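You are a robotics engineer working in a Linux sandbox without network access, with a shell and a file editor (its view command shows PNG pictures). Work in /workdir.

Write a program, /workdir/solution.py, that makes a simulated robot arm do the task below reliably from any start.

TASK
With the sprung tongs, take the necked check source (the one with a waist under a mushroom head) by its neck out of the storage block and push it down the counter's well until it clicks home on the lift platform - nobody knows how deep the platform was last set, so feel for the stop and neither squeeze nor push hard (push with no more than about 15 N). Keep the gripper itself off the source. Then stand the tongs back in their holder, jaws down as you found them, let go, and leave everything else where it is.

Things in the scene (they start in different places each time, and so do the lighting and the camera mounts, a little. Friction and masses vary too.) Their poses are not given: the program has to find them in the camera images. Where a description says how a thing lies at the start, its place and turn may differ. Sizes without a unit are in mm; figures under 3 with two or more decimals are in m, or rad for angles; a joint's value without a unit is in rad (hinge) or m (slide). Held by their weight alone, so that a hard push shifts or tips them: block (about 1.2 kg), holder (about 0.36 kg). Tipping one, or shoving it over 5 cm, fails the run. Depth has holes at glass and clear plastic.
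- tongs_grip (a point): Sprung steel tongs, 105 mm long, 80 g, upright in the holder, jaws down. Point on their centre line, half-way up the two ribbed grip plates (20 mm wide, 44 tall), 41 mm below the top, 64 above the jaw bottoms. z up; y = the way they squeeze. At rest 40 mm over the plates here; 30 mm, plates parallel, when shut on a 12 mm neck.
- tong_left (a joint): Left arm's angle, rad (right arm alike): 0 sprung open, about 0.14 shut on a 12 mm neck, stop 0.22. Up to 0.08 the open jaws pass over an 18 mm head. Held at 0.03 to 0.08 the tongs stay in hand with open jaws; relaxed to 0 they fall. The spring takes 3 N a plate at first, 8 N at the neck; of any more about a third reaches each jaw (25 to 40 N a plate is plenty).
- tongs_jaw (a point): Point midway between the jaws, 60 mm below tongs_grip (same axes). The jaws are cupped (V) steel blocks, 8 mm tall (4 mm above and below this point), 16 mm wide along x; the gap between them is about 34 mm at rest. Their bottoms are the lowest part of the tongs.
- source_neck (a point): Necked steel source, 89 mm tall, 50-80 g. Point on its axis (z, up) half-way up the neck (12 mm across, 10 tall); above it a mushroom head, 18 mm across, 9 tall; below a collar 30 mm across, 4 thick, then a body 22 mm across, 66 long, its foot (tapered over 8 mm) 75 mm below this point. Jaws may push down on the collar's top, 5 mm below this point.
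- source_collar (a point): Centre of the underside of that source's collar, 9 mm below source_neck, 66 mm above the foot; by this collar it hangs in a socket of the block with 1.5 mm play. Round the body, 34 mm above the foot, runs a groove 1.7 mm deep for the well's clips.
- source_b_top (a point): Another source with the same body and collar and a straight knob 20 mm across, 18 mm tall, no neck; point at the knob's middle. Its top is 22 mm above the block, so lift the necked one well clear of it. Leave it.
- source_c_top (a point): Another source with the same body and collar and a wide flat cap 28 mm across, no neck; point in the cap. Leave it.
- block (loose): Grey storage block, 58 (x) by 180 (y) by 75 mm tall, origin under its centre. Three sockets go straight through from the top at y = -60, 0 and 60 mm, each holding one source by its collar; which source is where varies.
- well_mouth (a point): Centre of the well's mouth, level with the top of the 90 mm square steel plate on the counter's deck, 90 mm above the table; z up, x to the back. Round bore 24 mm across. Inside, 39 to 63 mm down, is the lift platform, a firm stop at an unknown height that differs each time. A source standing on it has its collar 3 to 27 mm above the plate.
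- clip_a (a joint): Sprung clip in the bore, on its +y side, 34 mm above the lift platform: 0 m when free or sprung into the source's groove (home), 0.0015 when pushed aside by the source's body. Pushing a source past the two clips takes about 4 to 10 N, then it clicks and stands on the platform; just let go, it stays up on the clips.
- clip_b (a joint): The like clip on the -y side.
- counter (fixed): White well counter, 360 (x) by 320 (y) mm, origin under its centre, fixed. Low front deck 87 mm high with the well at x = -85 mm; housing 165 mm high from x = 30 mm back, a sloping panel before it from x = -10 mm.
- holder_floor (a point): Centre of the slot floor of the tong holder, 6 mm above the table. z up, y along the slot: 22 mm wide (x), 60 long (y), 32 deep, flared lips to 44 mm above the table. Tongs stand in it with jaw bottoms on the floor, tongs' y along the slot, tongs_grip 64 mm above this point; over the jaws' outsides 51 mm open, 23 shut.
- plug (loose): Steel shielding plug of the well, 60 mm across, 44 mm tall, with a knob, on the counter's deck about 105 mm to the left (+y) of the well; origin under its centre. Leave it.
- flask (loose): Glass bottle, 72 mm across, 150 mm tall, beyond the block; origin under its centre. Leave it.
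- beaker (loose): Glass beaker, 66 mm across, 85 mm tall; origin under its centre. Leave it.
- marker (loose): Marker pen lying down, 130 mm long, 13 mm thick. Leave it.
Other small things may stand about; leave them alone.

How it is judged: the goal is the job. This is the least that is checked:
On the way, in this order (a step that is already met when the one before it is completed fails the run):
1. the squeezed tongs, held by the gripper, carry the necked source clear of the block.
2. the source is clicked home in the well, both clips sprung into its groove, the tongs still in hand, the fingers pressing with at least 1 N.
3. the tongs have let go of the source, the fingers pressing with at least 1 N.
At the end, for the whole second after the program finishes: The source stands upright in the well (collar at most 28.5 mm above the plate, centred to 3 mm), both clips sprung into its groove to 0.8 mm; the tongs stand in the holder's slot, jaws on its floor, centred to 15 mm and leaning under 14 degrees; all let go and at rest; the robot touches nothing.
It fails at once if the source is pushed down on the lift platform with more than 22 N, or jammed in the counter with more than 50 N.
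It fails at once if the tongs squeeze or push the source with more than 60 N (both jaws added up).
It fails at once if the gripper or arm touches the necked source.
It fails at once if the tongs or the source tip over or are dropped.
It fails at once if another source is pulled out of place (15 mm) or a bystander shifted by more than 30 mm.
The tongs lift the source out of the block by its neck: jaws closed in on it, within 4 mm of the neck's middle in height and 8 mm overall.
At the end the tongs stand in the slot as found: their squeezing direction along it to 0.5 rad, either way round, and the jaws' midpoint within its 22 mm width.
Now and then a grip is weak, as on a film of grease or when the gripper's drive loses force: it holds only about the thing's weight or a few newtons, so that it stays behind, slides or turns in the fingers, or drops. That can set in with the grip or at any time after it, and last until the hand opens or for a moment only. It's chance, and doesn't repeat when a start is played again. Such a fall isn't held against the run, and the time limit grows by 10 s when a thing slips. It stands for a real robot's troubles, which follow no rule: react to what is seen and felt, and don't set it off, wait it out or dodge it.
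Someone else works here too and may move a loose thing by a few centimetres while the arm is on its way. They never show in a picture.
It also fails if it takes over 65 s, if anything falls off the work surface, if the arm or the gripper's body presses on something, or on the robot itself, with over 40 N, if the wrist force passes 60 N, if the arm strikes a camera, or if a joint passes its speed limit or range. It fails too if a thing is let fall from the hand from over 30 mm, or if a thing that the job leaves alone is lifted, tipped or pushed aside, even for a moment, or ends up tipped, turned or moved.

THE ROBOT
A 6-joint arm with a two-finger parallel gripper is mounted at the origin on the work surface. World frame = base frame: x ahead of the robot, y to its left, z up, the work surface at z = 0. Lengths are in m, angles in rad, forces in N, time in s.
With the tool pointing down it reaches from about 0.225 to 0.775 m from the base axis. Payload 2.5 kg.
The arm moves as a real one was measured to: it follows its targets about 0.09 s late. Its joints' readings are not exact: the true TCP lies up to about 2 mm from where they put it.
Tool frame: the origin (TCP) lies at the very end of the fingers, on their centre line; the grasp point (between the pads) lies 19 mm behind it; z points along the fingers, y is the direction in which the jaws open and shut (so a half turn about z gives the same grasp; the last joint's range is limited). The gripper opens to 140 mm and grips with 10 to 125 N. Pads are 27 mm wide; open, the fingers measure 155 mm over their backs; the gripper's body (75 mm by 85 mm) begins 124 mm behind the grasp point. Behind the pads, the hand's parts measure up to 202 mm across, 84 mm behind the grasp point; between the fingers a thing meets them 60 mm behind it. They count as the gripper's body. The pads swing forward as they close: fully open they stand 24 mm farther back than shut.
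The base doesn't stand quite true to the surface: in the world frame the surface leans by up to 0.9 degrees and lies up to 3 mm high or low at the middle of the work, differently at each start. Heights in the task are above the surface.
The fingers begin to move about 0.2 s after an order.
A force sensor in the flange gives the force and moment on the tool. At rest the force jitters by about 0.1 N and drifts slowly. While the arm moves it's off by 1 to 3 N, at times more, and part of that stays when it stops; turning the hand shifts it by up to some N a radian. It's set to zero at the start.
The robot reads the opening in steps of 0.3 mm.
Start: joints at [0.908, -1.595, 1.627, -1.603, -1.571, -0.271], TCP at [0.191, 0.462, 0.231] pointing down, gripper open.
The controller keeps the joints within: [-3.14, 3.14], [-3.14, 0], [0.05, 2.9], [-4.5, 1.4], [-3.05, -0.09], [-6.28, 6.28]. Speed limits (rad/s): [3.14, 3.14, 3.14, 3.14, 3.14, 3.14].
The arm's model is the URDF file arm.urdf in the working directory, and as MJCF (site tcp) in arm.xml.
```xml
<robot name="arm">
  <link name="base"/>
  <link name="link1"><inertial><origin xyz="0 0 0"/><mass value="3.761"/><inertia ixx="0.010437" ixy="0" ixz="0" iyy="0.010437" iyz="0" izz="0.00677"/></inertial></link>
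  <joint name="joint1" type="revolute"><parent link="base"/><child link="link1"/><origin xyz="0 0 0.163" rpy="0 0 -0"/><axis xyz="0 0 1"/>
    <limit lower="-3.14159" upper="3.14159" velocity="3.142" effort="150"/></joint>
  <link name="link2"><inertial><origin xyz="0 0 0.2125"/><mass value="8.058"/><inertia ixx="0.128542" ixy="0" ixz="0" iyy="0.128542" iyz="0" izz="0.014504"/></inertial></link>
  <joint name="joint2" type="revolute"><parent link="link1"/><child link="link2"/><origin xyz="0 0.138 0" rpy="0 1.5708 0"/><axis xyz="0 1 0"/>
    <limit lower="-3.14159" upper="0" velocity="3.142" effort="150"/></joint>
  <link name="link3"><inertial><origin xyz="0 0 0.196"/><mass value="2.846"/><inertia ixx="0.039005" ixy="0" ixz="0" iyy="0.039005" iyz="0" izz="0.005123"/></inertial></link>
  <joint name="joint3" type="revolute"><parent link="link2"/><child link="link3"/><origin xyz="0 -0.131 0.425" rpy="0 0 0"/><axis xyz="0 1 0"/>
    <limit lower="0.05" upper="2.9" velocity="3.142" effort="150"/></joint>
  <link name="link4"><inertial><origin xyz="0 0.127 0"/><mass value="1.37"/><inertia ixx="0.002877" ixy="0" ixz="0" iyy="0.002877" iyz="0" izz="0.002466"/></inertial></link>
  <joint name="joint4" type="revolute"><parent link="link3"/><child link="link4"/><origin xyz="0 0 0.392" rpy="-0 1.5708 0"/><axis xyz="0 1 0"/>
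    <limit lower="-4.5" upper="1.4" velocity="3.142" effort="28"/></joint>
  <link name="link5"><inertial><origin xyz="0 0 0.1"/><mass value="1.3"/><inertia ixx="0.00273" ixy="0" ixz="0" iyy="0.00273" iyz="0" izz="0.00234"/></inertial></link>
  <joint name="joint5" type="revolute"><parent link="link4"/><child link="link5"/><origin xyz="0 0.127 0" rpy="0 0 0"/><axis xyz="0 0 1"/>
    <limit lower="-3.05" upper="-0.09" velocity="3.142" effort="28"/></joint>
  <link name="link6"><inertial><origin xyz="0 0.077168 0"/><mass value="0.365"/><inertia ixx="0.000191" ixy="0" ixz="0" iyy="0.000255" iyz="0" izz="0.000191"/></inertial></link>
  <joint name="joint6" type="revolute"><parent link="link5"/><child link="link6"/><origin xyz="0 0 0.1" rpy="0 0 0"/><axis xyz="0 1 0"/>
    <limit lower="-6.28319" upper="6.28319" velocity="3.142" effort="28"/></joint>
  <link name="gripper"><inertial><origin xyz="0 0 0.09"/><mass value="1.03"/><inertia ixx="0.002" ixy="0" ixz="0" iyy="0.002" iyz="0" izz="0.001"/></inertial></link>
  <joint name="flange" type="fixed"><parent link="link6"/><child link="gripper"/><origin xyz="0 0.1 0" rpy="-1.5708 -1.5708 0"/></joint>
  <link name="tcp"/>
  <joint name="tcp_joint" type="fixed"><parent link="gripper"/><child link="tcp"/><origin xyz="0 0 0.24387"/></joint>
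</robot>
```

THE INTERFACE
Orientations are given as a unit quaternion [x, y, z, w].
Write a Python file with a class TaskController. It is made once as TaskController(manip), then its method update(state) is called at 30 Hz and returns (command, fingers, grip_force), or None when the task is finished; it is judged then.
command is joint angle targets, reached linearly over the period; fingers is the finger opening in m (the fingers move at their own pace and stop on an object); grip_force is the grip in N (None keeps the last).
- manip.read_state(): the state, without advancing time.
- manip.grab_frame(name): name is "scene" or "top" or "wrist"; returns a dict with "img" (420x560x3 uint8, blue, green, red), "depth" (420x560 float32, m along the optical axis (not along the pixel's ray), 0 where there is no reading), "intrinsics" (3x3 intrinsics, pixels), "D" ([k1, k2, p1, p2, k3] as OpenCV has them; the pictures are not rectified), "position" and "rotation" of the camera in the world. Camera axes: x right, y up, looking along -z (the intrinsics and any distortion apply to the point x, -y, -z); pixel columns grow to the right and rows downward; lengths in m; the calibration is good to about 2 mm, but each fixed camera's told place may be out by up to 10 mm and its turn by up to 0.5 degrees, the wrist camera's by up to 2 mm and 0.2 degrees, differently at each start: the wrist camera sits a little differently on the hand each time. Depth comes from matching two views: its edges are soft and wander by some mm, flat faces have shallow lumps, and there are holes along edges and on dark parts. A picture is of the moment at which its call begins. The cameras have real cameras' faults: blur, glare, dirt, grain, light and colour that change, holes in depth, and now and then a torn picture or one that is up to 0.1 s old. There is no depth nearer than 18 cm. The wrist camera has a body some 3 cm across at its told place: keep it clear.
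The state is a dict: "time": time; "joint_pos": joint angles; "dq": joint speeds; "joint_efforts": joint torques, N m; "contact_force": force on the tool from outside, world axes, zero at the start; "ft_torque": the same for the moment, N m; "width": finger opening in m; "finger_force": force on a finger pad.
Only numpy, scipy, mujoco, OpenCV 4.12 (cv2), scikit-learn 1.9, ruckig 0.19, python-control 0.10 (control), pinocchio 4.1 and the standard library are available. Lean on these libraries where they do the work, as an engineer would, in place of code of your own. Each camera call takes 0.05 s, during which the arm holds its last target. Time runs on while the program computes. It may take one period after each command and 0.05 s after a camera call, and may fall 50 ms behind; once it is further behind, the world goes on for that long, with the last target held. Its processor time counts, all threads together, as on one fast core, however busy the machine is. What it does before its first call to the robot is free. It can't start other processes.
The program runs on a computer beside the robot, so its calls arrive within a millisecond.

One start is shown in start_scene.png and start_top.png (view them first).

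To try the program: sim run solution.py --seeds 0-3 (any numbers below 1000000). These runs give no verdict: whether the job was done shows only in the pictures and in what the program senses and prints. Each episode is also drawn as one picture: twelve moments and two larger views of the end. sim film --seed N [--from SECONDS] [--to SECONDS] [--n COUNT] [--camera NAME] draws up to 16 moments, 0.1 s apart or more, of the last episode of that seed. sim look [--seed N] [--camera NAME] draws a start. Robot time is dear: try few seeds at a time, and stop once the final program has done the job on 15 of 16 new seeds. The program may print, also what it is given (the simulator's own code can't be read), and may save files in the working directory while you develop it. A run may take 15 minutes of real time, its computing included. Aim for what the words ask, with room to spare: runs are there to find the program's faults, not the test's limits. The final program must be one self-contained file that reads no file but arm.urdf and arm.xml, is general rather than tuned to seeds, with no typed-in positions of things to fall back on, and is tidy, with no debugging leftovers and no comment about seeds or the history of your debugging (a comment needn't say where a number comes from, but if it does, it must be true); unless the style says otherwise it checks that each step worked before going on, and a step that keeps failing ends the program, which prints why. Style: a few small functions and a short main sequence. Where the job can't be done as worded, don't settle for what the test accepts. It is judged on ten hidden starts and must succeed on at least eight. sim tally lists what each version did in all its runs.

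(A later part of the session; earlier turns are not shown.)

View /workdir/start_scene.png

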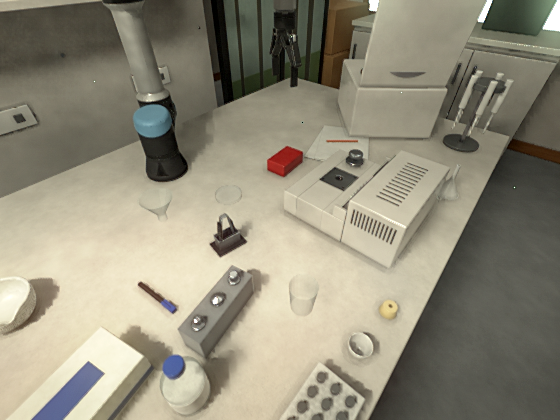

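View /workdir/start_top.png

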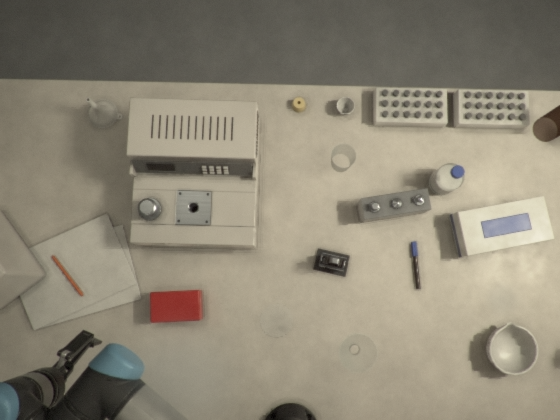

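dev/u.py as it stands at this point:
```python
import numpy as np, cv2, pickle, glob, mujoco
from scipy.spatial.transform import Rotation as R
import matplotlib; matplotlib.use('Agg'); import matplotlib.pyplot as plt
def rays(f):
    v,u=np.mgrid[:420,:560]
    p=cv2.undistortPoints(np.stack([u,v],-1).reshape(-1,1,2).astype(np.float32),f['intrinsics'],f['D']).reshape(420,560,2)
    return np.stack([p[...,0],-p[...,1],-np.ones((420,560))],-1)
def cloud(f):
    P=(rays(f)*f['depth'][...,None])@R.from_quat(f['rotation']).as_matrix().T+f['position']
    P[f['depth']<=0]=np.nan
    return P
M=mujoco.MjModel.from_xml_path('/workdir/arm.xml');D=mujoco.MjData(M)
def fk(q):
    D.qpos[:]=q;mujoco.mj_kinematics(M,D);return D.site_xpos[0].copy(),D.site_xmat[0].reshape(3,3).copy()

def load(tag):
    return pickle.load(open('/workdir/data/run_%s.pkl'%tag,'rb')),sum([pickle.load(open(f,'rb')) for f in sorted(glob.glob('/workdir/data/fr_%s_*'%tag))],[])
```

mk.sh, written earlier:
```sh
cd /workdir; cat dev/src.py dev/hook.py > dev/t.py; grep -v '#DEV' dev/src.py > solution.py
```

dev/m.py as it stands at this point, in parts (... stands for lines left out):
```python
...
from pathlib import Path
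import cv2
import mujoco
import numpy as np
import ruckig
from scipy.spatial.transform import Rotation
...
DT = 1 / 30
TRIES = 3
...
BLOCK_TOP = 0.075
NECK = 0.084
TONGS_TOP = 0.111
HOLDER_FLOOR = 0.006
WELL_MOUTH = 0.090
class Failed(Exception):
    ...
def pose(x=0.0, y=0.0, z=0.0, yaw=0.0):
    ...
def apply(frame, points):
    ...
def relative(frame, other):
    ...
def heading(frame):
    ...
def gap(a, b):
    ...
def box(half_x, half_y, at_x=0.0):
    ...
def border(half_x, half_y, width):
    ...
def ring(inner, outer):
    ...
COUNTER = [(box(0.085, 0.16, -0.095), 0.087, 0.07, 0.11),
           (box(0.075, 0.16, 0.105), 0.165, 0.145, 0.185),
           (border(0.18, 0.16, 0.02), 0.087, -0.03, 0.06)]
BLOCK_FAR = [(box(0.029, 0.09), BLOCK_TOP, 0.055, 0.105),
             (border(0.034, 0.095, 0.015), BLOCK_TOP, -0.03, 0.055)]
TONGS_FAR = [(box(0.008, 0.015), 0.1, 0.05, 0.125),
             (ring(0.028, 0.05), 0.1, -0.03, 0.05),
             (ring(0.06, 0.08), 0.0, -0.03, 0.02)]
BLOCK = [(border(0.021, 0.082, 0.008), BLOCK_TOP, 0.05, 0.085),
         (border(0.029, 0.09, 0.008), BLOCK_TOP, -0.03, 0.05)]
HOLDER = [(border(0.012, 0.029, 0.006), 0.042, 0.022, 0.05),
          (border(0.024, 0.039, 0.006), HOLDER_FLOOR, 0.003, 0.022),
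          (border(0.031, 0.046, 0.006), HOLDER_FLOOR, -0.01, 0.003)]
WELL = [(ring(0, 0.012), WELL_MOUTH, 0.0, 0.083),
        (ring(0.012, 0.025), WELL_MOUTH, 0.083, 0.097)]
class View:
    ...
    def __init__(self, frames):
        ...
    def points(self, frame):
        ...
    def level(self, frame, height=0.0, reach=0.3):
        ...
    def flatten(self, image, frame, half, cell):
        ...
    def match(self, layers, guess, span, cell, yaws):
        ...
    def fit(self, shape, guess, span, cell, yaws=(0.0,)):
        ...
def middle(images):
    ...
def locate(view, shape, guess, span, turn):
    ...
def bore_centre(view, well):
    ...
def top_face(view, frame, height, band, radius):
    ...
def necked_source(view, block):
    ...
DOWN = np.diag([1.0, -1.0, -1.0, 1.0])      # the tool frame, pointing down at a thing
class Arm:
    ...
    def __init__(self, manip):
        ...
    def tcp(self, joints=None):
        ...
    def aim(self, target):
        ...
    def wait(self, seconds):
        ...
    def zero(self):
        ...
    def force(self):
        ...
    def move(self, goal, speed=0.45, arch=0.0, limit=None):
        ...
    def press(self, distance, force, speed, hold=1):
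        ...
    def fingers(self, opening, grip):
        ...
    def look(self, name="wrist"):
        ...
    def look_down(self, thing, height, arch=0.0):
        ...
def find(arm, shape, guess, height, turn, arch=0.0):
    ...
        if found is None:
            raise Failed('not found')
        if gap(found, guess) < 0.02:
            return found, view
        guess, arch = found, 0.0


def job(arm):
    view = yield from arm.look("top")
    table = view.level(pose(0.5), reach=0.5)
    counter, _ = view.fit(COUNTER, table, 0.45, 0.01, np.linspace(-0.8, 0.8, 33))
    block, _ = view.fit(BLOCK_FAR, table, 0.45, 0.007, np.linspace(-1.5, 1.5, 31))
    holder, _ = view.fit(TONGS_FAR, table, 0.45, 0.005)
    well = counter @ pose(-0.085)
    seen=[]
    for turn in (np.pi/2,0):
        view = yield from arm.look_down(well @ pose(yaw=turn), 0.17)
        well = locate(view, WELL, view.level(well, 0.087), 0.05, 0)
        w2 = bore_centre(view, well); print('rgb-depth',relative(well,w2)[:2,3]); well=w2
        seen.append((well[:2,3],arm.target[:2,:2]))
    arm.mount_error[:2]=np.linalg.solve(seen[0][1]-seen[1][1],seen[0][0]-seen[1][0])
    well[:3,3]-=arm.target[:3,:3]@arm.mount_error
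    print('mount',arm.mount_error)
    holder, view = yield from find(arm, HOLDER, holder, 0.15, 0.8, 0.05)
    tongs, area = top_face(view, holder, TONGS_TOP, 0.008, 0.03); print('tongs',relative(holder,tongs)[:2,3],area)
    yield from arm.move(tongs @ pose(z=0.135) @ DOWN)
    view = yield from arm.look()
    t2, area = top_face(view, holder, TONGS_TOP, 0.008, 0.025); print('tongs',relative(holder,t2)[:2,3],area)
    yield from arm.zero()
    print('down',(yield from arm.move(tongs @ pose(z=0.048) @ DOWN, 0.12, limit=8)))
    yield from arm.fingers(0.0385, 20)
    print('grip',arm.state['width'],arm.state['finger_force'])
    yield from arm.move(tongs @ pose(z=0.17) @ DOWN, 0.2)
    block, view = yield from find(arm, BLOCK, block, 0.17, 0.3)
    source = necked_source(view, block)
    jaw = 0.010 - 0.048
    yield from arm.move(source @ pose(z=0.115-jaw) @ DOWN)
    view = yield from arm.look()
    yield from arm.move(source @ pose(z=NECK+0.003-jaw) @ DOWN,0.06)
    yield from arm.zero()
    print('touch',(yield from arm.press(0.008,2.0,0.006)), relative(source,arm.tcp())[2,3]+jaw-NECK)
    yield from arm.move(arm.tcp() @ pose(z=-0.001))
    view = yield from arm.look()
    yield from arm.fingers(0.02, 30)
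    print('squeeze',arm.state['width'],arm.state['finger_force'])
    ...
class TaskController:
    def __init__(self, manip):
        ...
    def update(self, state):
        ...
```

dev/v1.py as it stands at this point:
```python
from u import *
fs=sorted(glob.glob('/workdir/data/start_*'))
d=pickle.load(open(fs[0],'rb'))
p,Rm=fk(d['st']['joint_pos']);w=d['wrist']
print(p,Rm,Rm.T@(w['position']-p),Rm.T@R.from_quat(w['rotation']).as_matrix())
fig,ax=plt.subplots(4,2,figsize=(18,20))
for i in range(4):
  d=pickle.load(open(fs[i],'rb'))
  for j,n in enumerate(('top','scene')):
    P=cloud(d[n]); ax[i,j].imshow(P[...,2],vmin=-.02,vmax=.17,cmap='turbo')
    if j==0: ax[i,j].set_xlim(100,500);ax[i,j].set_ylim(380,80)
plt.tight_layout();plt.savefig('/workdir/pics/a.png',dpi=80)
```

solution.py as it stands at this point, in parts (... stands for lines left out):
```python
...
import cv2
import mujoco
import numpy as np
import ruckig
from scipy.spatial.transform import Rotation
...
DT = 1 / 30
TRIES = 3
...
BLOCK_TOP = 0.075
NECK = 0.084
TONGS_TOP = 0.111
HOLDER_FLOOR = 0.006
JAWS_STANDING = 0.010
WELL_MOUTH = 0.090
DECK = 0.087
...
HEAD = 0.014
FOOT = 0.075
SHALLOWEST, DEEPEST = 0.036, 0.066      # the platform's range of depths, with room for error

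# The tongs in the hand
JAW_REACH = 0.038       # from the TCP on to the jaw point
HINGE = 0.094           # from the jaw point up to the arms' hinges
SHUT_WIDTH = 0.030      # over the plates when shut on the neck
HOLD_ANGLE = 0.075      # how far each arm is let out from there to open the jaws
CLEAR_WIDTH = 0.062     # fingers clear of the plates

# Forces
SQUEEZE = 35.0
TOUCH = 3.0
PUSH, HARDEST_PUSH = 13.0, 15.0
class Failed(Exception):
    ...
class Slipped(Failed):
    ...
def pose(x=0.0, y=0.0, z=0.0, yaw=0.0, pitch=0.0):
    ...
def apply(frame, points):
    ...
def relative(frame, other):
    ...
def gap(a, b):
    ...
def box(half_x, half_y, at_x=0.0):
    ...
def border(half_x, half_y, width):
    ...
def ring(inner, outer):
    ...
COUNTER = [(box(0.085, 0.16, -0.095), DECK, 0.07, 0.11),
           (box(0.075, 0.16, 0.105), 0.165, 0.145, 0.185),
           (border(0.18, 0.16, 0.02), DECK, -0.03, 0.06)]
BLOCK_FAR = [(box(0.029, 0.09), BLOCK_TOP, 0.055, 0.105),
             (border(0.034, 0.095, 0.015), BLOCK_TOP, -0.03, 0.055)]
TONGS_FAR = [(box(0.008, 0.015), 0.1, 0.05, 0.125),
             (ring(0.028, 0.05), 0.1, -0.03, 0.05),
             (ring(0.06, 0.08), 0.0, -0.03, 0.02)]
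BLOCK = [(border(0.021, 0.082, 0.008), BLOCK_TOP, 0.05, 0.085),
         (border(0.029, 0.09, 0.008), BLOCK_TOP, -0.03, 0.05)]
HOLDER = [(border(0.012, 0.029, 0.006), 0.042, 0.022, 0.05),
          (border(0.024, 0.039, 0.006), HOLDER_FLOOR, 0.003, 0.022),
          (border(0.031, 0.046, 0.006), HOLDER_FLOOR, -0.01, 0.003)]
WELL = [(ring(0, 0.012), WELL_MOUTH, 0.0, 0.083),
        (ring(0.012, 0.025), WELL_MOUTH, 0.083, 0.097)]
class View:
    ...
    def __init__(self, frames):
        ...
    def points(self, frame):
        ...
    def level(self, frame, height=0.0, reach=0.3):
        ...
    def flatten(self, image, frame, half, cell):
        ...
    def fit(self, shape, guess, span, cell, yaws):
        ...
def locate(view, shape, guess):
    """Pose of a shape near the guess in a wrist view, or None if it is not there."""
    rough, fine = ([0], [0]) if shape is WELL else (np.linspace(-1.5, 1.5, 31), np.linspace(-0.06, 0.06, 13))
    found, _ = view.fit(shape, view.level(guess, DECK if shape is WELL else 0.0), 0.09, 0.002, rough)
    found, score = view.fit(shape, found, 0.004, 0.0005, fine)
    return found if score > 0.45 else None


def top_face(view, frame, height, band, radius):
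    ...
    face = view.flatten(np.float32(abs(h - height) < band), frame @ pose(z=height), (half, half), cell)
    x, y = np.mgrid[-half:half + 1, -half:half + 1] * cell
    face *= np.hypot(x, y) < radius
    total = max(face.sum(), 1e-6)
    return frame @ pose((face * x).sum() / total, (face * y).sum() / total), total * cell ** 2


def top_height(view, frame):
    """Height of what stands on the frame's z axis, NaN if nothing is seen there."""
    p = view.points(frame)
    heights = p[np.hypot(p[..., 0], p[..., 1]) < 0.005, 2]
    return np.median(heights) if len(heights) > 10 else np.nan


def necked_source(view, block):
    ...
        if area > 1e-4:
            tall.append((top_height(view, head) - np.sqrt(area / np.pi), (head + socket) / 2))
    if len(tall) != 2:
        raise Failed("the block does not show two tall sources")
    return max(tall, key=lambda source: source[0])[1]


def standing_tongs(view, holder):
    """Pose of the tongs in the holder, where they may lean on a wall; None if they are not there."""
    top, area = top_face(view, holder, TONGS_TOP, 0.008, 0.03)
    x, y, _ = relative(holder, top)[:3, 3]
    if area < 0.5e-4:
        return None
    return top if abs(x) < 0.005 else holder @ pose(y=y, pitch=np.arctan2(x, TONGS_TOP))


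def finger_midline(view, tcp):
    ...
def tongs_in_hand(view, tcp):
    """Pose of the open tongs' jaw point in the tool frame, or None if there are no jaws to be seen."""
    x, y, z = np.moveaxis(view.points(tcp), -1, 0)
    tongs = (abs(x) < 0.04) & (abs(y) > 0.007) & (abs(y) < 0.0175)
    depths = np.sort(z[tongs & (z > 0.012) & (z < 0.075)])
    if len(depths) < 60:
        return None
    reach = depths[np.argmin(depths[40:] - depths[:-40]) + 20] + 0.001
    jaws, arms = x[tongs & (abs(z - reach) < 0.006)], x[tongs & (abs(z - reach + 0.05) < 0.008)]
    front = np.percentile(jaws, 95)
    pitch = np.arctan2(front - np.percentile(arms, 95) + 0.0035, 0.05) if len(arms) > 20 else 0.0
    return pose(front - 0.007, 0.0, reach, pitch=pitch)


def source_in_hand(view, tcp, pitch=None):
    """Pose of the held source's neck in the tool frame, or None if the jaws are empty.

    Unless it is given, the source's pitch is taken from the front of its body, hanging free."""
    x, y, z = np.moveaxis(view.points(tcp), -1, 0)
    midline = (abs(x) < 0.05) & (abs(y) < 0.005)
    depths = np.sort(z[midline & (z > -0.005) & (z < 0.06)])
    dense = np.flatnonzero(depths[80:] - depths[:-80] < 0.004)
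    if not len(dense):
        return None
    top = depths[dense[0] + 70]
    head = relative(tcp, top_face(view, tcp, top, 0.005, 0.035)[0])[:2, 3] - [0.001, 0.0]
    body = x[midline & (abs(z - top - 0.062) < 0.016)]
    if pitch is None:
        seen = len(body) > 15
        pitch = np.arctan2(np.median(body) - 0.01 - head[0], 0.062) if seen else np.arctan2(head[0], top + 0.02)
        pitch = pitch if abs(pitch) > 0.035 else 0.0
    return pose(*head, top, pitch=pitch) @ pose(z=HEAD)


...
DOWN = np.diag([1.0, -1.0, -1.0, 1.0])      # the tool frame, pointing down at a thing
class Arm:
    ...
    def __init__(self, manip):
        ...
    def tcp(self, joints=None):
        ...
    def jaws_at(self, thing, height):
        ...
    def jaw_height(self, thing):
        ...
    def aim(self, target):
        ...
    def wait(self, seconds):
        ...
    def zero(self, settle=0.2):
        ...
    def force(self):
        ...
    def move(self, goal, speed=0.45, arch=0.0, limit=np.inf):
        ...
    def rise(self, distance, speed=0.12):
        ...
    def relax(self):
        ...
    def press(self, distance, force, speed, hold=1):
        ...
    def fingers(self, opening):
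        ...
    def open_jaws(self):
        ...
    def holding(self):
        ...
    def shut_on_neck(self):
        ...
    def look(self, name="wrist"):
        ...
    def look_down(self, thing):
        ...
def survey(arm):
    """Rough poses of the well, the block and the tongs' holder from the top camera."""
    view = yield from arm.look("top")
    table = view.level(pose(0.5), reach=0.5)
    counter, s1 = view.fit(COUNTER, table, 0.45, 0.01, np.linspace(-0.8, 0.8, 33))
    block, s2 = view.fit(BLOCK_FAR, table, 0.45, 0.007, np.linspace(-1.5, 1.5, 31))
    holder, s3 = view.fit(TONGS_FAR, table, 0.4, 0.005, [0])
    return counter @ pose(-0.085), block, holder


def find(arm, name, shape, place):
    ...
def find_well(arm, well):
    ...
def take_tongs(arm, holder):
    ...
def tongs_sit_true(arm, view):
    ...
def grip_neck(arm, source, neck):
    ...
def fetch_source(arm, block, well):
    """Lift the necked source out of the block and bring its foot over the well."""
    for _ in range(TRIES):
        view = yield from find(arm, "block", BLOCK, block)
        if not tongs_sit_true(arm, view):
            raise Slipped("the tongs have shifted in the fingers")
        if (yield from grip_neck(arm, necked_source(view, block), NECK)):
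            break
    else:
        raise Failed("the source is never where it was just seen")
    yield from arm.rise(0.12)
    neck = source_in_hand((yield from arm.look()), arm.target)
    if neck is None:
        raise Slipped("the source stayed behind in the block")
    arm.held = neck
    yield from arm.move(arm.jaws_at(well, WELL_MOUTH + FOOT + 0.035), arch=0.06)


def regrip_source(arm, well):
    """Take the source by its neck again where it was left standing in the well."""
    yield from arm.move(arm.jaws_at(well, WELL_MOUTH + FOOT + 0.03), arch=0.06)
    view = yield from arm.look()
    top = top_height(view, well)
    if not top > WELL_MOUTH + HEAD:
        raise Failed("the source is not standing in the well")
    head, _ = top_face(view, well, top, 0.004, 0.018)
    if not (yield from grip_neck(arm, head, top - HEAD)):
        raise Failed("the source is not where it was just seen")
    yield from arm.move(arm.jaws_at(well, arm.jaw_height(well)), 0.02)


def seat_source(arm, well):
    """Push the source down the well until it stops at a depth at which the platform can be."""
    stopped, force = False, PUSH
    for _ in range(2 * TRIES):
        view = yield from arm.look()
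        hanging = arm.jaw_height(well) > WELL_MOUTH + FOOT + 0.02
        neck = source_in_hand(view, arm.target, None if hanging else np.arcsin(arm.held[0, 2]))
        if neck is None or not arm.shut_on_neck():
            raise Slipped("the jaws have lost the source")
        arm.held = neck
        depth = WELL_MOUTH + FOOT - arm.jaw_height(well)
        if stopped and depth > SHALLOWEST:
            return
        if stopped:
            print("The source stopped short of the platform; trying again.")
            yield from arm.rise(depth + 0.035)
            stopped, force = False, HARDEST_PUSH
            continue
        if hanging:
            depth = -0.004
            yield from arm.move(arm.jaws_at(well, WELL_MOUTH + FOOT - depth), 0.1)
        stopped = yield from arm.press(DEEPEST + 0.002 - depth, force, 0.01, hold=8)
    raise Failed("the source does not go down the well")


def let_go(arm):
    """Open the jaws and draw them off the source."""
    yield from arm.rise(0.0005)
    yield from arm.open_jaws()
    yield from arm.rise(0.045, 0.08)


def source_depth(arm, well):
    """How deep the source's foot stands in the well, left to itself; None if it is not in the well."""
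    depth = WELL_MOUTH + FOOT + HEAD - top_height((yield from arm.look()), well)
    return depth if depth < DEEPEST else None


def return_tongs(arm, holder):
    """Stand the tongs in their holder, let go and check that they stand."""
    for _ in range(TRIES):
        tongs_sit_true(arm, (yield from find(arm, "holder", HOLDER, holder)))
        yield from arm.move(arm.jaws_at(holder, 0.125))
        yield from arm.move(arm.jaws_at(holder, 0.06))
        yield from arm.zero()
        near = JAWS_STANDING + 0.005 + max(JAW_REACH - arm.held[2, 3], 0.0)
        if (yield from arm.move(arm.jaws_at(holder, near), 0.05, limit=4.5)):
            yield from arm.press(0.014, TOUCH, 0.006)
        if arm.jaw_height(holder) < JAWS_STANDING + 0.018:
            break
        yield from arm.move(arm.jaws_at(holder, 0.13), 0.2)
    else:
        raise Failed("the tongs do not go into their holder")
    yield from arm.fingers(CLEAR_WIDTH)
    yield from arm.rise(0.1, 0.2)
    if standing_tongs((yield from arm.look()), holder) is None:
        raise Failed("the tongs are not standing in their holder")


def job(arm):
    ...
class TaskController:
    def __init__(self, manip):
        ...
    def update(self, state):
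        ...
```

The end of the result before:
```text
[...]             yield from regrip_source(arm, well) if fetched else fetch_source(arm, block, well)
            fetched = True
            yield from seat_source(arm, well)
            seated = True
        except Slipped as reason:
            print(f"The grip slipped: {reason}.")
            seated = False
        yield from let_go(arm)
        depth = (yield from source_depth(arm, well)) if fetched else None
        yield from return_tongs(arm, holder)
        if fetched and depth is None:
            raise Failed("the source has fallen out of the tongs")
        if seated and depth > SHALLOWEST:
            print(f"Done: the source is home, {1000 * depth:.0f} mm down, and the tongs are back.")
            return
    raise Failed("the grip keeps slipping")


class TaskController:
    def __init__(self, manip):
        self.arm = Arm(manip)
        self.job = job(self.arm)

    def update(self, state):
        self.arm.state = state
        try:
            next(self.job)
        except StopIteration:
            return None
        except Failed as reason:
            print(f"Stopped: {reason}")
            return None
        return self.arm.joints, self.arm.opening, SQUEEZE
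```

```bash
cd /workdir; python - <<'E'
s=open('dev/src.py').read()
def rep(a,b):
    global s
    assert s.count(a)==1,a
    s=s.replace(a,b)
def cut(a,b,new=''):
    global s
    i=s.index(a);j=s.index(b,i);s=s[:i]+new+s[j:]
cut('def top_height(','def standing_tongs(','''def first_face(depths):
    """The least depth at which many points lie together, as on a source's top; None if there is none."""
    depths = np.sort(depths)
    dense = np.flatnonzero(depths[110:] - depths[:-110] < 0.004)
    if not len(dense):
        return None
    return np.median(depths[abs(depths - depths[dense[0] + 55]) < 0.002])


def necked_source(view, block):
    """Pose of the necked source, or None. Of the two tall sources it has the higher, narrower top."""
    tall = []
    for side in (-0.06, 0.0, 0.06):
        socket = block @ pose(y=side)
        head, area = top_face(view, socket, NECK + HEAD, 0.005, 0.016)
        x, y, z = np.moveaxis(view.points(head), -1, 0)
        top = z[np.hypot(x, y) < 0.005]
        print('head',side,relative(socket,head)[:2,3],area*1e6,np.median(top)) #DEV
        if area > 1e-4 and len(top):
            tall.append((np.median(top) - np.sqrt(area / np.pi), (head + socket) / 2))
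    return max(tall, key=lambda source: source[0])[1] if len(tall) == 2 else None


def neck_over_well(view, well):
    """Height of the neck of a source that stands in the well, or None if none does."""
    x, y, z = np.moveaxis(view.points(well), -1, 0)
    lowest, highest = WELL_MOUTH + HEAD, WELL_MOUTH + FOOT + HEAD
    top = first_face(-z[(np.hypot(x, y) < 0.02) & (z > lowest) & (z < highest)])
    print('inwell',top and WELL_MOUTH+FOOT+HEAD+top) #DEV
    return None if top is None else -top - HEAD


''')
cut('''    depths = np.sort(z[midline''','''    if pitch is None:''','''    top = first_face(z[midline & (z > -0.005) & (z < 0.06)])
    if top is None:
        return None
    # Seen from the side, the head's top looks 1 mm nearer the camera and the body's radius is 10 mm.
    head = relative(tcp, top_face(view, tcp, top, 0.005, 0.035)[0])[:2, 3] - [0.001, 0.0]
    body = x[midline & (abs(z - top - 0.062) < 0.016)] - 0.01
''')
rep('''        seen = len(body) > 15
        pitch = np.arctan2(np.median(body) - 0.01 - head[0], 0.062) if seen else np.arctan2(head[0], top + 0.02)
''','''        swing, lever = (np.median(body) - head[0], 0.062) if len(body) > 15 else (head[0], top + 0.02)
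        pitch = np.arctan2(swing, lever)
''')
rep('''    front = np.percentile(jaws, 95)
    pitch = np.arctan2(front - np.percentile(arms, 95) + 0.0035, 0.05) if len(arms) > 20 else 0.0
''','''    # The front edge is seen 7 mm from the centre line at the jaws and 10.5 mm from it 50 mm higher up.
    centre = np.percentile(jaws, 95) - 0.007
    pitch = np.arctan2(centre - (np.percentile(arms, 95) - 0.0105), 0.05) if len(arms) > 20 else 0.0
''')
rep("[front - 0.007,reach","[centre,reach");rep("pose(front - 0.007,","pose(centre,")
rep("counter, s1","counter, _");rep("block, s2","block, _");rep("holder, s3","holder, _");rep("s1,s2,s3,","")
rep('''        if (yield from grip_neck(arm, necked_source(view, block), NECK)):
            break
    else:
        raise Failed("the source is never where it was just seen")''','''        source = necked_source(view, block)
        if source is not None and (yield from grip_neck(arm, source, NECK)):
            break
    else:
        raise Failed("cannot find the necked source in the block")''')
cut('def regrip_source(','def seat_source(','''def regrip_source(arm, well, neck):
    """Take the source again where it was left in the well, with its neck at this height."""
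    yield from arm.move(arm.jaws_at(well, neck + 0.045), arch=0.06)
    head, _ = top_face((yield from arm.look()), well, neck + HEAD, 0.004, 0.02)
    if not (yield from grip_neck(arm, head, neck)):
        raise Failed("the source is not where it was left in the well")
    yield from arm.move(arm.jaws_at(well, arm.jaw_height(well)), 0.02)


''')
cut('def source_depth(','def return_tongs(')
cut('def job(','class TaskController','''def job(arm):
    well, block, holder = yield from survey(arm)
    yield from find_well(arm, well)
    carried, neck = False, None
    for _ in range(TRIES):
        yield from take_tongs(arm, holder)
        try:
            yield from regrip_source(arm, well, neck) if carried else fetch_source(arm, block, well)
            carried = True
            yield from seat_source(arm, well)
            seated = True
        except Slipped as reason:
            print(f"The grip slipped: {reason}.")
            seated = False
        yield from let_go(arm)
        if carried:
            neck = neck_over_well((yield from arm.look()), well)
        yield from return_tongs(arm, holder)
        if carried and neck is None:
            raise Failed("the source has fallen out of the tongs")
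        if seated and (depth := WELL_MOUTH + FOOT - neck) > SHALLOWEST:
            print(f"Done: the source is home, {1000 * depth:.0f} mm down, and the tongs are back.")
            return
    raise Failed("the grip keeps slipping")


''')
rep('''    rough, fine = ([0], [0]) if shape is WELL else (np.linspace(-1.5, 1.5, 31), np.linspace(-0.06, 0.06, 13))
    found, _ = view.fit(shape, view.level(guess, DECK if shape is WELL else 0.0), 0.09, 0.002, rough)
''','''    if shape is WELL:
        ground, rough, fine = DECK, [0], [0]
    else:
        ground, rough, fine = 0.0, np.linspace(-1.5, 1.5, 31), np.linspace(-0.06, 0.06, 13)
    found, _ = view.fit(shape, view.level(guess, ground), 0.09, 0.002, rough)
''')
rep("how far each arm is let out from there to open the jaws","rad by which each arm is let out from there to open the jaws")
open('dev/src.py','w').write(s)
E
sh dev/mk.sh; cd dev; cat > v12.py <<'E'
from u import *
from src import *
np.set_printoptions(precision=4,suppress=True,linewidth=200)
for tag in '7666 0485 8882 2159 7703'.split():
  L,F=load(tag);W=[f for f in F[1:] if f['name']=='wrist'];G=[W[i:i+3] for i in range(0,len(W),3)]
  import src;src.heading=lambda f:0
  v=View(G[0]);v.camera[:3,3]-=G[0][0]['tcp'][:3,:3]@G[1][0]['err'];w=locate(v,WELL,pose(*v.camera[:2,3]));neck_over_well(v,w)
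  for g in G[-6:-2]:
    v=View(g);T=g[0]['tcp'];v.camera[:3,3]-=T[:3,:3]@g[0]['err'];source_in_hand(v,T)
  neck_over_well(v,w)
E
python v12.py; cd ..;  m=C;(cat dev/t.py; echo "MODE='$m'"; cat dev/inj.py) > dev/t$m.py; sim run dev/tC.py --seeds 25 | grep -vE 'head |survey|drawn|mount' | cut -c1-130
```

```text
locate [ 0.4503  0.2787 -0.0071] 0 0.93723494 off 0.012212734470814182
inwell None
neck [-0.0003  0.001   0.0384  0.    ] 48
neck [-0.0005  0.001   0.0384  0.    ] 48
neck [-0.0003  0.0002  0.0374  0.2591] 379
inwell 0.042590335
locate [ 0.4797  0.1914 -0.001 ] 0 0.9554095 off 0.003316171016699054
inwell None
neck [-0.0004  0.0003  0.0383  0.    ] 69
neck [-0.0003  0.0004  0.0382  0.    ] 62
neck [-0.0008  0.0003  0.0371  0.    ] 0
inwell 0.047560886
locate [0.4788 0.3543 0.0022] 0 0.95692366 off 0.013161687876035024
inwell None
neck [0.0004 0.0006 0.0386 0.    ] 49
neck [0.0002 0.0007 0.0385 0.    ] 49
neck [-0.0003  0.0007  0.0375  0.2289] 652
inwell 0.04118572
locate [0.5649 0.3046 0.0028] 0 0.970609 off 0.006473893489638174
inwell None
neck [ 0.0002 -0.0003  0.0384  0.    ] 54
neck [ 0.0001 -0.0005  0.0384  0.    ] 58
neck [-0.0002  0.      0.0372  0.    ] 0
inwell 0.062418923
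locate [ 0.5758  0.2532 -0.0011] 0 0.9413022 off 0.006592820177924927
inwell None
neck [-0.0003  0.0005  0.0387  0.    ] 55
neck [-0.0003 -0.0001  0.0388  0.    ] 59
neck [0.0076 0.0014 0.0428 0.    ] 533
inwell 0.06789775
seed 25: ran (61.12 s, 0.45 s of it while the program computed)
  peaks (forces smoothed over 0.04 s; joint_speed as a share of its limit): {'wrist_N': 11.07, 'joint_speed': 0.31}
  printed:
      2.2 locate [ 0.576   0.2551 -0.0011] -0.05 0.9402 off 0.0164
      4.7 locate [ 0.4243 -0.3588  0.0039] -0.07 0.8478 off 0.0116
      4.7 tongs [ 0.0002 -0.0004] 269.7551
      7.8 fingers 0.0384 3.6641
     10.7 locate [ 0.5093 -0.1848  0.002 ] -0.1 0.9397 off 0.013
     10.7 jaws 251 [-0.001   0.0378 -0.0045]
     12.0 hover [ 0.0008 -0.0008] 205.9016
     14.5 collar -0.00038769713040461007
     15.2 fingers 0.0292 36.3021
     16.7 neck [-0.0001  0.0009  0.0387  0.    ] 58
     18.9 neck [-0.0002  0.0006  0.0388  0.    ] 56
     18.9 depth False -0.0348
     21.5 neck [ 0.    -0.     0.042  0.   ] 414
     21.5 The grip slipped: the jaws have lost the source.
     22.3 fingers 0.041 2.8748
     23.3 inwell 0.0114
     25.9 locate [ 0.4243 -0.3588  0.0039] -0.08 0.8488 off 3.208161311221934e-05
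     25.9 jaws 194 [-0.001   0.0381 -0.0043]
     30.2 floor 0.0099
     30.7 fingers 0.0621 0.0
     31.8 tongs [0.001  0.0007] 268.5283
     32.9 locate [ 0.4243 -0.3588  0.0039] -0.07 0.8388 off 4.80800004318308e-06
     32.9 tongs [0.0002 0.0008] 262.946
     36.0 fingers 0.0384 3.6725
     40.7 hover [0.0003 0.    ] 205.7334
     44.4 collar -0.0039
     45.0 fingers 0.0292 36.8282
     45.5 neck [-0.0006  0.0006  0.0401  0.    ] 648
     45.5 depth False 0.0166
     49.4 neck [-0.0001  0.0004  0.0378  0.    ] 669
     49.4 depth True 0.0392
     50.2 fingers 0.0384 3.3976
     51.2 inwell 0.0394
     53.8 locate [ 0.4243 -0.3588  0.0039] -0.08 0.8573 off 2.1539536753299056e-06
     53.8 jaws 241 [-0.0011  0.0379 -0.0078]
     58.1 floor 0.01
     58.6 fingers 0.0621 0.0
     59.7 tongs [0.0007 0.0008] 265.5156
     59.7 Done: the source is home, 39 mm down, and the tongs are back.
    log 7703
1 run
```

```bash
cd /workdir; python - <<'E'
s=open('dev/src.py').read()
a='''    lowest, highest = WELL_MOUTH + HEAD, WELL_MOUTH + FOOT + HEAD
    top = first_face(-z[(np.hypot(x, y) < 0.02) & (z > lowest) & (z < highest)])'''
assert a in s
s=s.replace(a,'''    highest = WELL_MOUTH + FOOT + HEAD
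    top = first_face(-z[(np.hypot(x, y) < 0.02) & (z > highest - DEEPEST) & (z < highest)])''')
open('dev/src.py','w').write(s)
E
sh dev/mk.sh; python -m pyflakes solution.py 2>&1 | head -3; sim run solution.py --seeds 100-115
```

```text
seed 100: ran (38.79 s, 0.24 s of it while the program computed)
  peaks (forces smoothed over 0.04 s; joint_speed as a share of its limit): {'wrist_N': 11.22, 'joint_speed': 0.43}
  printed:
    Done: the source is home, 63 mm down, and the tongs are back.
seed 101: ran (36.86 s, 0.28 s of it while the program computed)
  peaks (forces smoothed over 0.04 s; joint_speed as a share of its limit): {'wrist_N': 11.63, 'joint_speed': 0.33}
  printed:
    Done: the source is home, 46 mm down, and the tongs are back.
seed 102: ran (37.43 s, 0.28 s of it while the program computed)
  peaks (forces smoothed over 0.04 s; joint_speed as a share of its limit): {'wrist_N': 12.0, 'joint_speed': 0.32}
  printed:
    Done: the source is home, 56 mm down, and the tongs are back.
seed 103: ran (39.07 s, 0.38 s of it while the program computed)
  peaks (forces smoothed over 0.04 s; joint_speed as a share of its limit): {'wrist_N': 12.52, 'joint_speed': 0.32}
  printed:
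    Done: the source is home, 60 mm down, and the tongs are back.
seed 104: ran (36.98 s, 0.23 s of it while the program computed)
  peaks (forces smoothed over 0.04 s; joint_speed as a share of its limit): {'wrist_N': 11.08, 'joint_speed': 0.39}
  printed:
    Done: the source is home, 48 mm down, and the tongs are back.
seed 105: ran (36.18 s, 0.19 s of it while the program computed)
  peaks (forces smoothed over 0.04 s; joint_speed as a share of its limit): {'wrist_N': 11.77, 'joint_speed': 0.33}
  printed:
    Done: the source is home, 49 mm down, and the tongs are back.
seed 106: ran (38.03 s, 0.25 s of it while the program computed)
  peaks (forces smoothed over 0.04 s; joint_speed as a share of its limit): {'wrist_N': 11.74, 'joint_speed': 0.45}
  printed:
    Done: the source is home, 62 mm down, and the tongs are back.
seed 107: ran (37.56 s, 0.31 s of it while the program computed)
  peaks (forces smoothed over 0.04 s; joint_speed as a share of its limit): {'wrist_N': 11.64, 'joint_speed': 0.54}
  printed:
    Done: the source is home, 51 mm down, and the tongs are back.
seed 108: ran (36.16 s, 0.24 s of it while the program computed)
  peaks (forces smoothed over 0.04 s; joint_speed as a share of its limit): {'wrist_N': 11.69, 'joint_speed': 0.34}
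  printed:
    Done: the source is home, 45 mm down, and the tongs are back.
seed 109: ran (37.5 s, 0.18 s of it while the program computed)
  peaks (forces smoothed over 0.04 s; joint_speed as a share of its limit): {'wrist_N': 11.44, 'joint_speed': 0.4}
  printed:
    Done: the source is home, 54 mm down, and the tongs are back.
seed 110: ran (37.18 s, 0.24 s of it while the program computed)
  peaks (forces smoothed over 0.04 s; joint_speed as a share of its limit): {'wrist_N': 11.56, 'joint_speed': 0.34}
  printed:
    Done: the source is home, 45 mm down, and the tongs are back.
seed 111: ran (38.5 s, 0.25 s of it while the program computed)
  peaks (forces smoothed over 0.04 s; joint_speed as a share of its limit): {'wrist_N': 12.05, 'joint_speed': 0.37}
  printed:
    Done: the source is home, 58 mm down, and the tongs are back.
seed 112: ran (35.71 s, 0.23 s of it while the program computed)
  peaks (forces smoothed over 0.04 s; joint_speed as a share of its limit): {'wrist_N': 11.84, 'joint_speed': 0.39}
  printed:
    Done: the source is home, 41 mm down, and the tongs are back.
seed 113: ran (37.87 s, 0.25 s of it while the program computed)
  peaks (forces smoothed over 0.04 s; joint_speed as a share of its limit): {'wrist_N': 11.1, 'joint_speed': 0.37}
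  printed:
    Done: the source is home, 50 mm down, and the tongs are back.
seed 114: ran (37.11 s, 0.23 s of it while the program computed)
  peaks (forces smoothed over 0.04 s; joint_speed as a share of its limit): {'wrist_N': 12.06, 'joint_speed': 0.31}
  printed:
    Done: the source is home, 54 mm down, and the tongs are back.
seed 115: ran (36.7 s, 0.22 s of it while the program computed)
  peaks (forces smoothed over 0.04 s; joint_speed as a share of its limit): {'wrist_N': 11.63, 'joint_speed': 0.39}
  printed:
    Done: the source is home, 39 mm down, and the tongs are back.
seed 100 drawn, picture: /workdir/pics/film_84_100.png
seed 101 drawn, picture: /workdir/pics/film_84_101.png
seed 102 drawn, picture: /workdir/pics/film_84_102.png
seed 103 drawn, picture: /workdir/pics/film_84_103.png
seed 104 drawn, picture: /workdir/pics/film_84_104.png
seed 105 drawn, picture: /workdir/pics/film_84_105.png
seed 106 drawn, picture: /workdir/pics/film_84_106.png
seed 107 drawn, picture: /workdir/pics/film_84_107.png
seed 108 drawn, picture: /workdir/pics/film_84_108.png
seed 109 drawn, picture: /workdir/pics/film_84_109.png
seed 110 drawn, picture: /workdir/pics/film_84_110.png
seed 111 drawn, picture: /workdir/pics/film_84_111.png
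seed 112 drawn, picture: /workdir/pics/film_84_112.png
seed 113 drawn, picture: /workdir/pics/film_84_113.png
seed 114 drawn, picture: /workdir/pics/film_84_114.png
seed 115 drawn, picture: /workdir/pics/film_84_115.png
16 run
```

```bash
cd /workdir; sim tally; python - <<'E'
import cv2,numpy as np
T=[]
for s in range(100,116):
    im=cv2.imread(f'pics/film_84_{s}.png');a=im[675+130:675+290,220:400];b=im[675+70:675+390,600+90:600+510]
    t=np.hstack([cv2.resize(a,(270,240)),cv2.resize(b,(315,240),interpolation=cv2.INTER_AREA)]);cv2.putText(t,str(s),(4,18),0,.6,(0,255,0),2);T.append(t)
T+=[T[0]*0]*2
cv2.imwrite('pics/a.png',np.vstack([np.hstack(T[i:i+3]) for i in range(0,18,3)]))
E
grep -n 'print\|DEV\|seed' solution.py; wc -l solution.py; awk 'length>115' solution.py
```

View /workdir/pics/a.png

```text
versions 1-3: 9 runs
version 4, dev/t.py: 2 runs, on seeds 1-2; peak wrist force 13 N, highest fall 2 mm, largest shift of a thing to be left alone 0 mm
version 5, dev/t.py: 8 runs, on seeds 3-10; peak wrist force 12 N, highest fall 1 mm, largest shift of a thing to be left alone 0 mm
version 6, dev/sv.py: 30 runs, on seeds 11-40; peak wrist force 0 N, highest fall 0 mm, largest shift of a thing to be left alone 0 mm
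version 7, dev/t.py: 12 runs, on seeds 11-22; peak wrist force 12 N, highest fall 2 mm, largest shift of a thing to be left alone 0 mm
version 8, dev/tA.py: 1 runs, on seeds 23; peak wrist force 12 N, highest fall 1 mm, largest shift of a thing to be left alone 0 mm
version 9, dev/tB.py: 1 runs, on seeds 24; peak wrist force 12 N, highest fall 18 mm, largest shift of a thing to be left alone 0 mm
version 10, dev/tC.py: 1 runs, on seeds 25; peak wrist force 11 N, highest fall 1 mm, largest shift of a thing to be left alone 0 mm
version 11, dev/tD.py: 1 runs, on seeds 26; peak wrist force 12 N, highest fall 1 mm, largest shift of a thing to be left alone 0 mm
version 12, dev/tC.py: 1 runs, on seeds 25; peak wrist force 4 N, highest fall 1 mm, largest shift of a thing to be left alone 0 mm
version 13, dev/tC.py: 1 runs, on seeds 25; peak wrist force 3 N, highest fall 1 mm, largest shift of a thing to be left alone 0 mm
version 14, dev/tC.py: 1 runs, on seeds 25; peak wrist force 11 N, highest fall 1 mm, largest shift of a thing to be left alone 0 mm
version 15, solution.py as it stands: 16 runs, on seeds 100-115; peak wrist force 12 N, highest fall 2 mm, largest shift of a thing to be left alone 0 mm
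484:        print("The tongs stayed behind; trying again.")
559:            print("The source stopped short of the platform; trying again.")
610:            print(f"The grip slipped: {reason}.")
619:            print(f"Done: the source is home, {1000 * depth:.0f} mm down, and the tongs are back.")
636:            print(f"Stopped: {reason}")
638 solution.py
```

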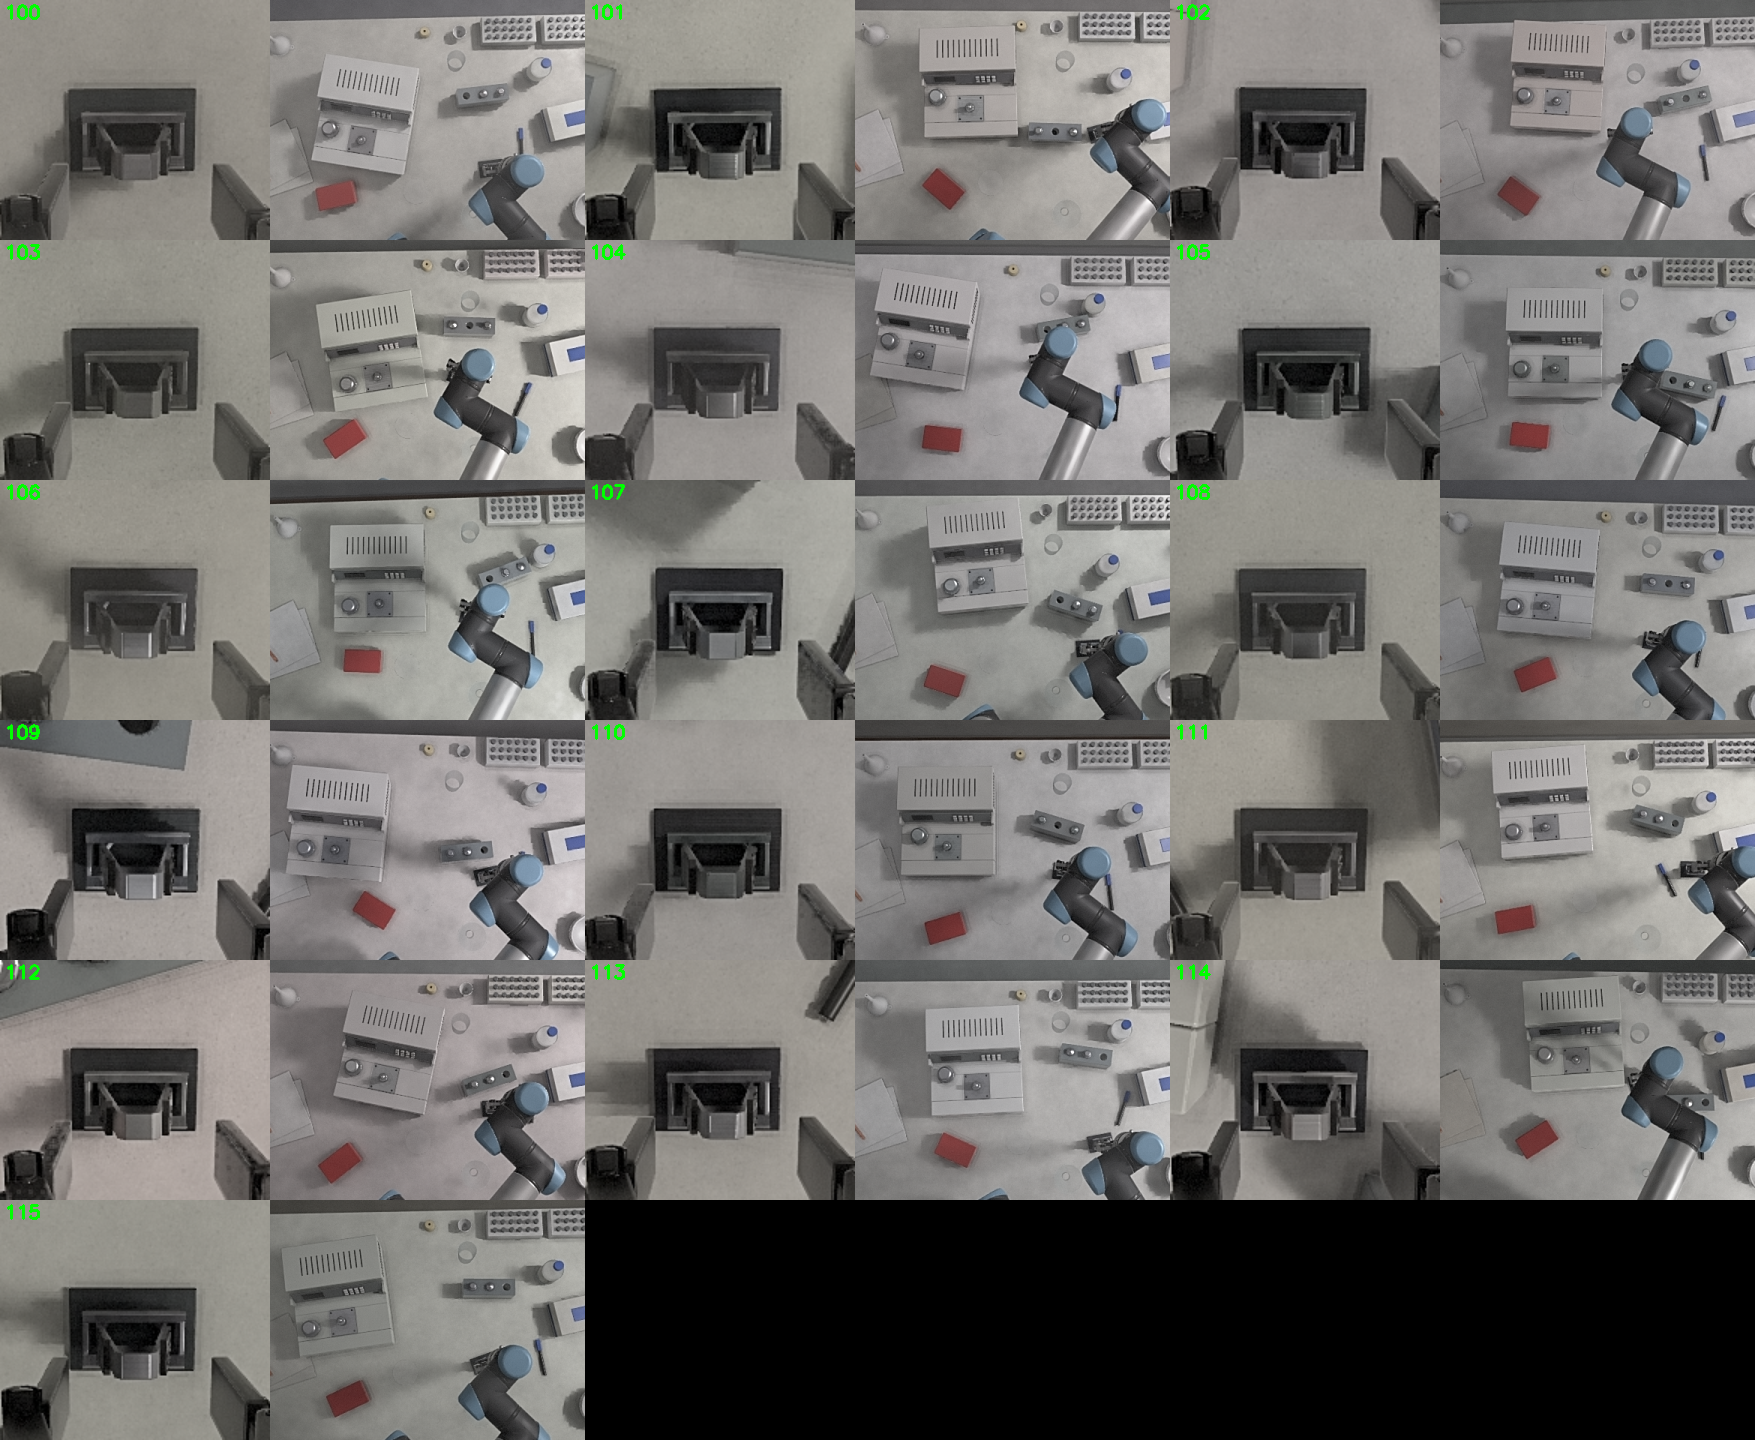

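```bash
cd /workdir; ls -tr pics/film_*_25.png; python - <<'E'
import cv2,glob,os,numpy as np
F=sorted(glob.glob('pics/film_*_25.png'),key=os.path.getmtime)
cv2.imwrite('pics/a.png',np.hstack([cv2.resize(cv2.imread(f)[675+170:675+310,600+130:600+300],None,fx=2.5,fy=2.5,interpolation=cv2.INTER_CUBIC) for f in F]))
E
```

View /workdir/pics/a.png

```text
pics/film_49_25.png
pics/film_64_25.png
pics/film_66_25.png
pics/film_67_25.png
pics/film_68_25.png
```

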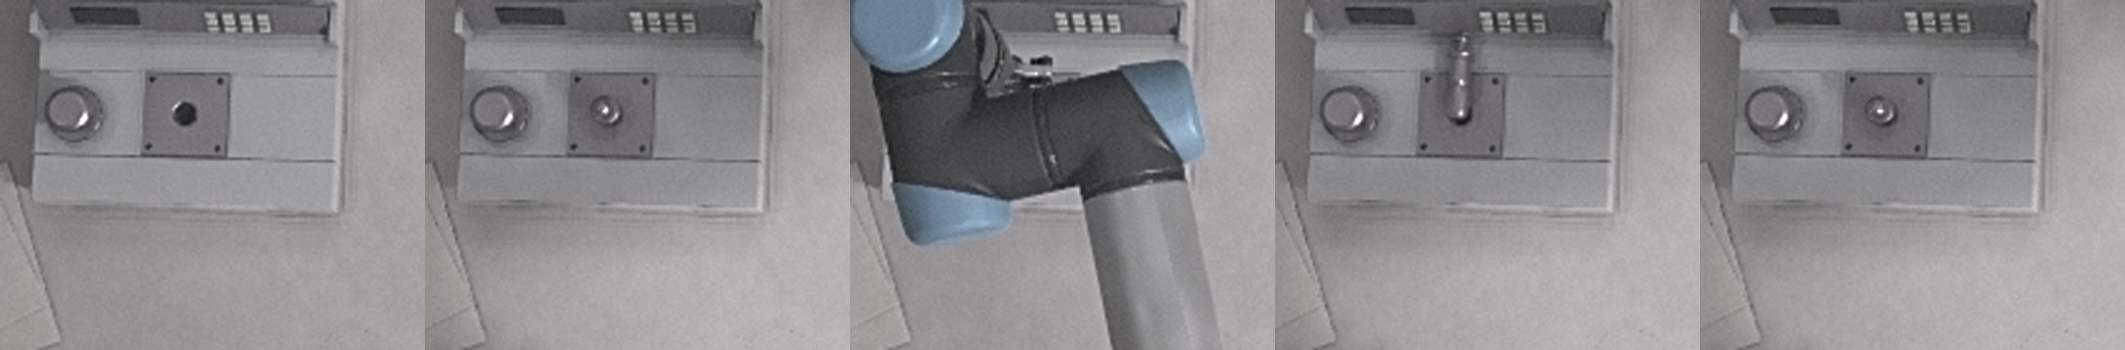

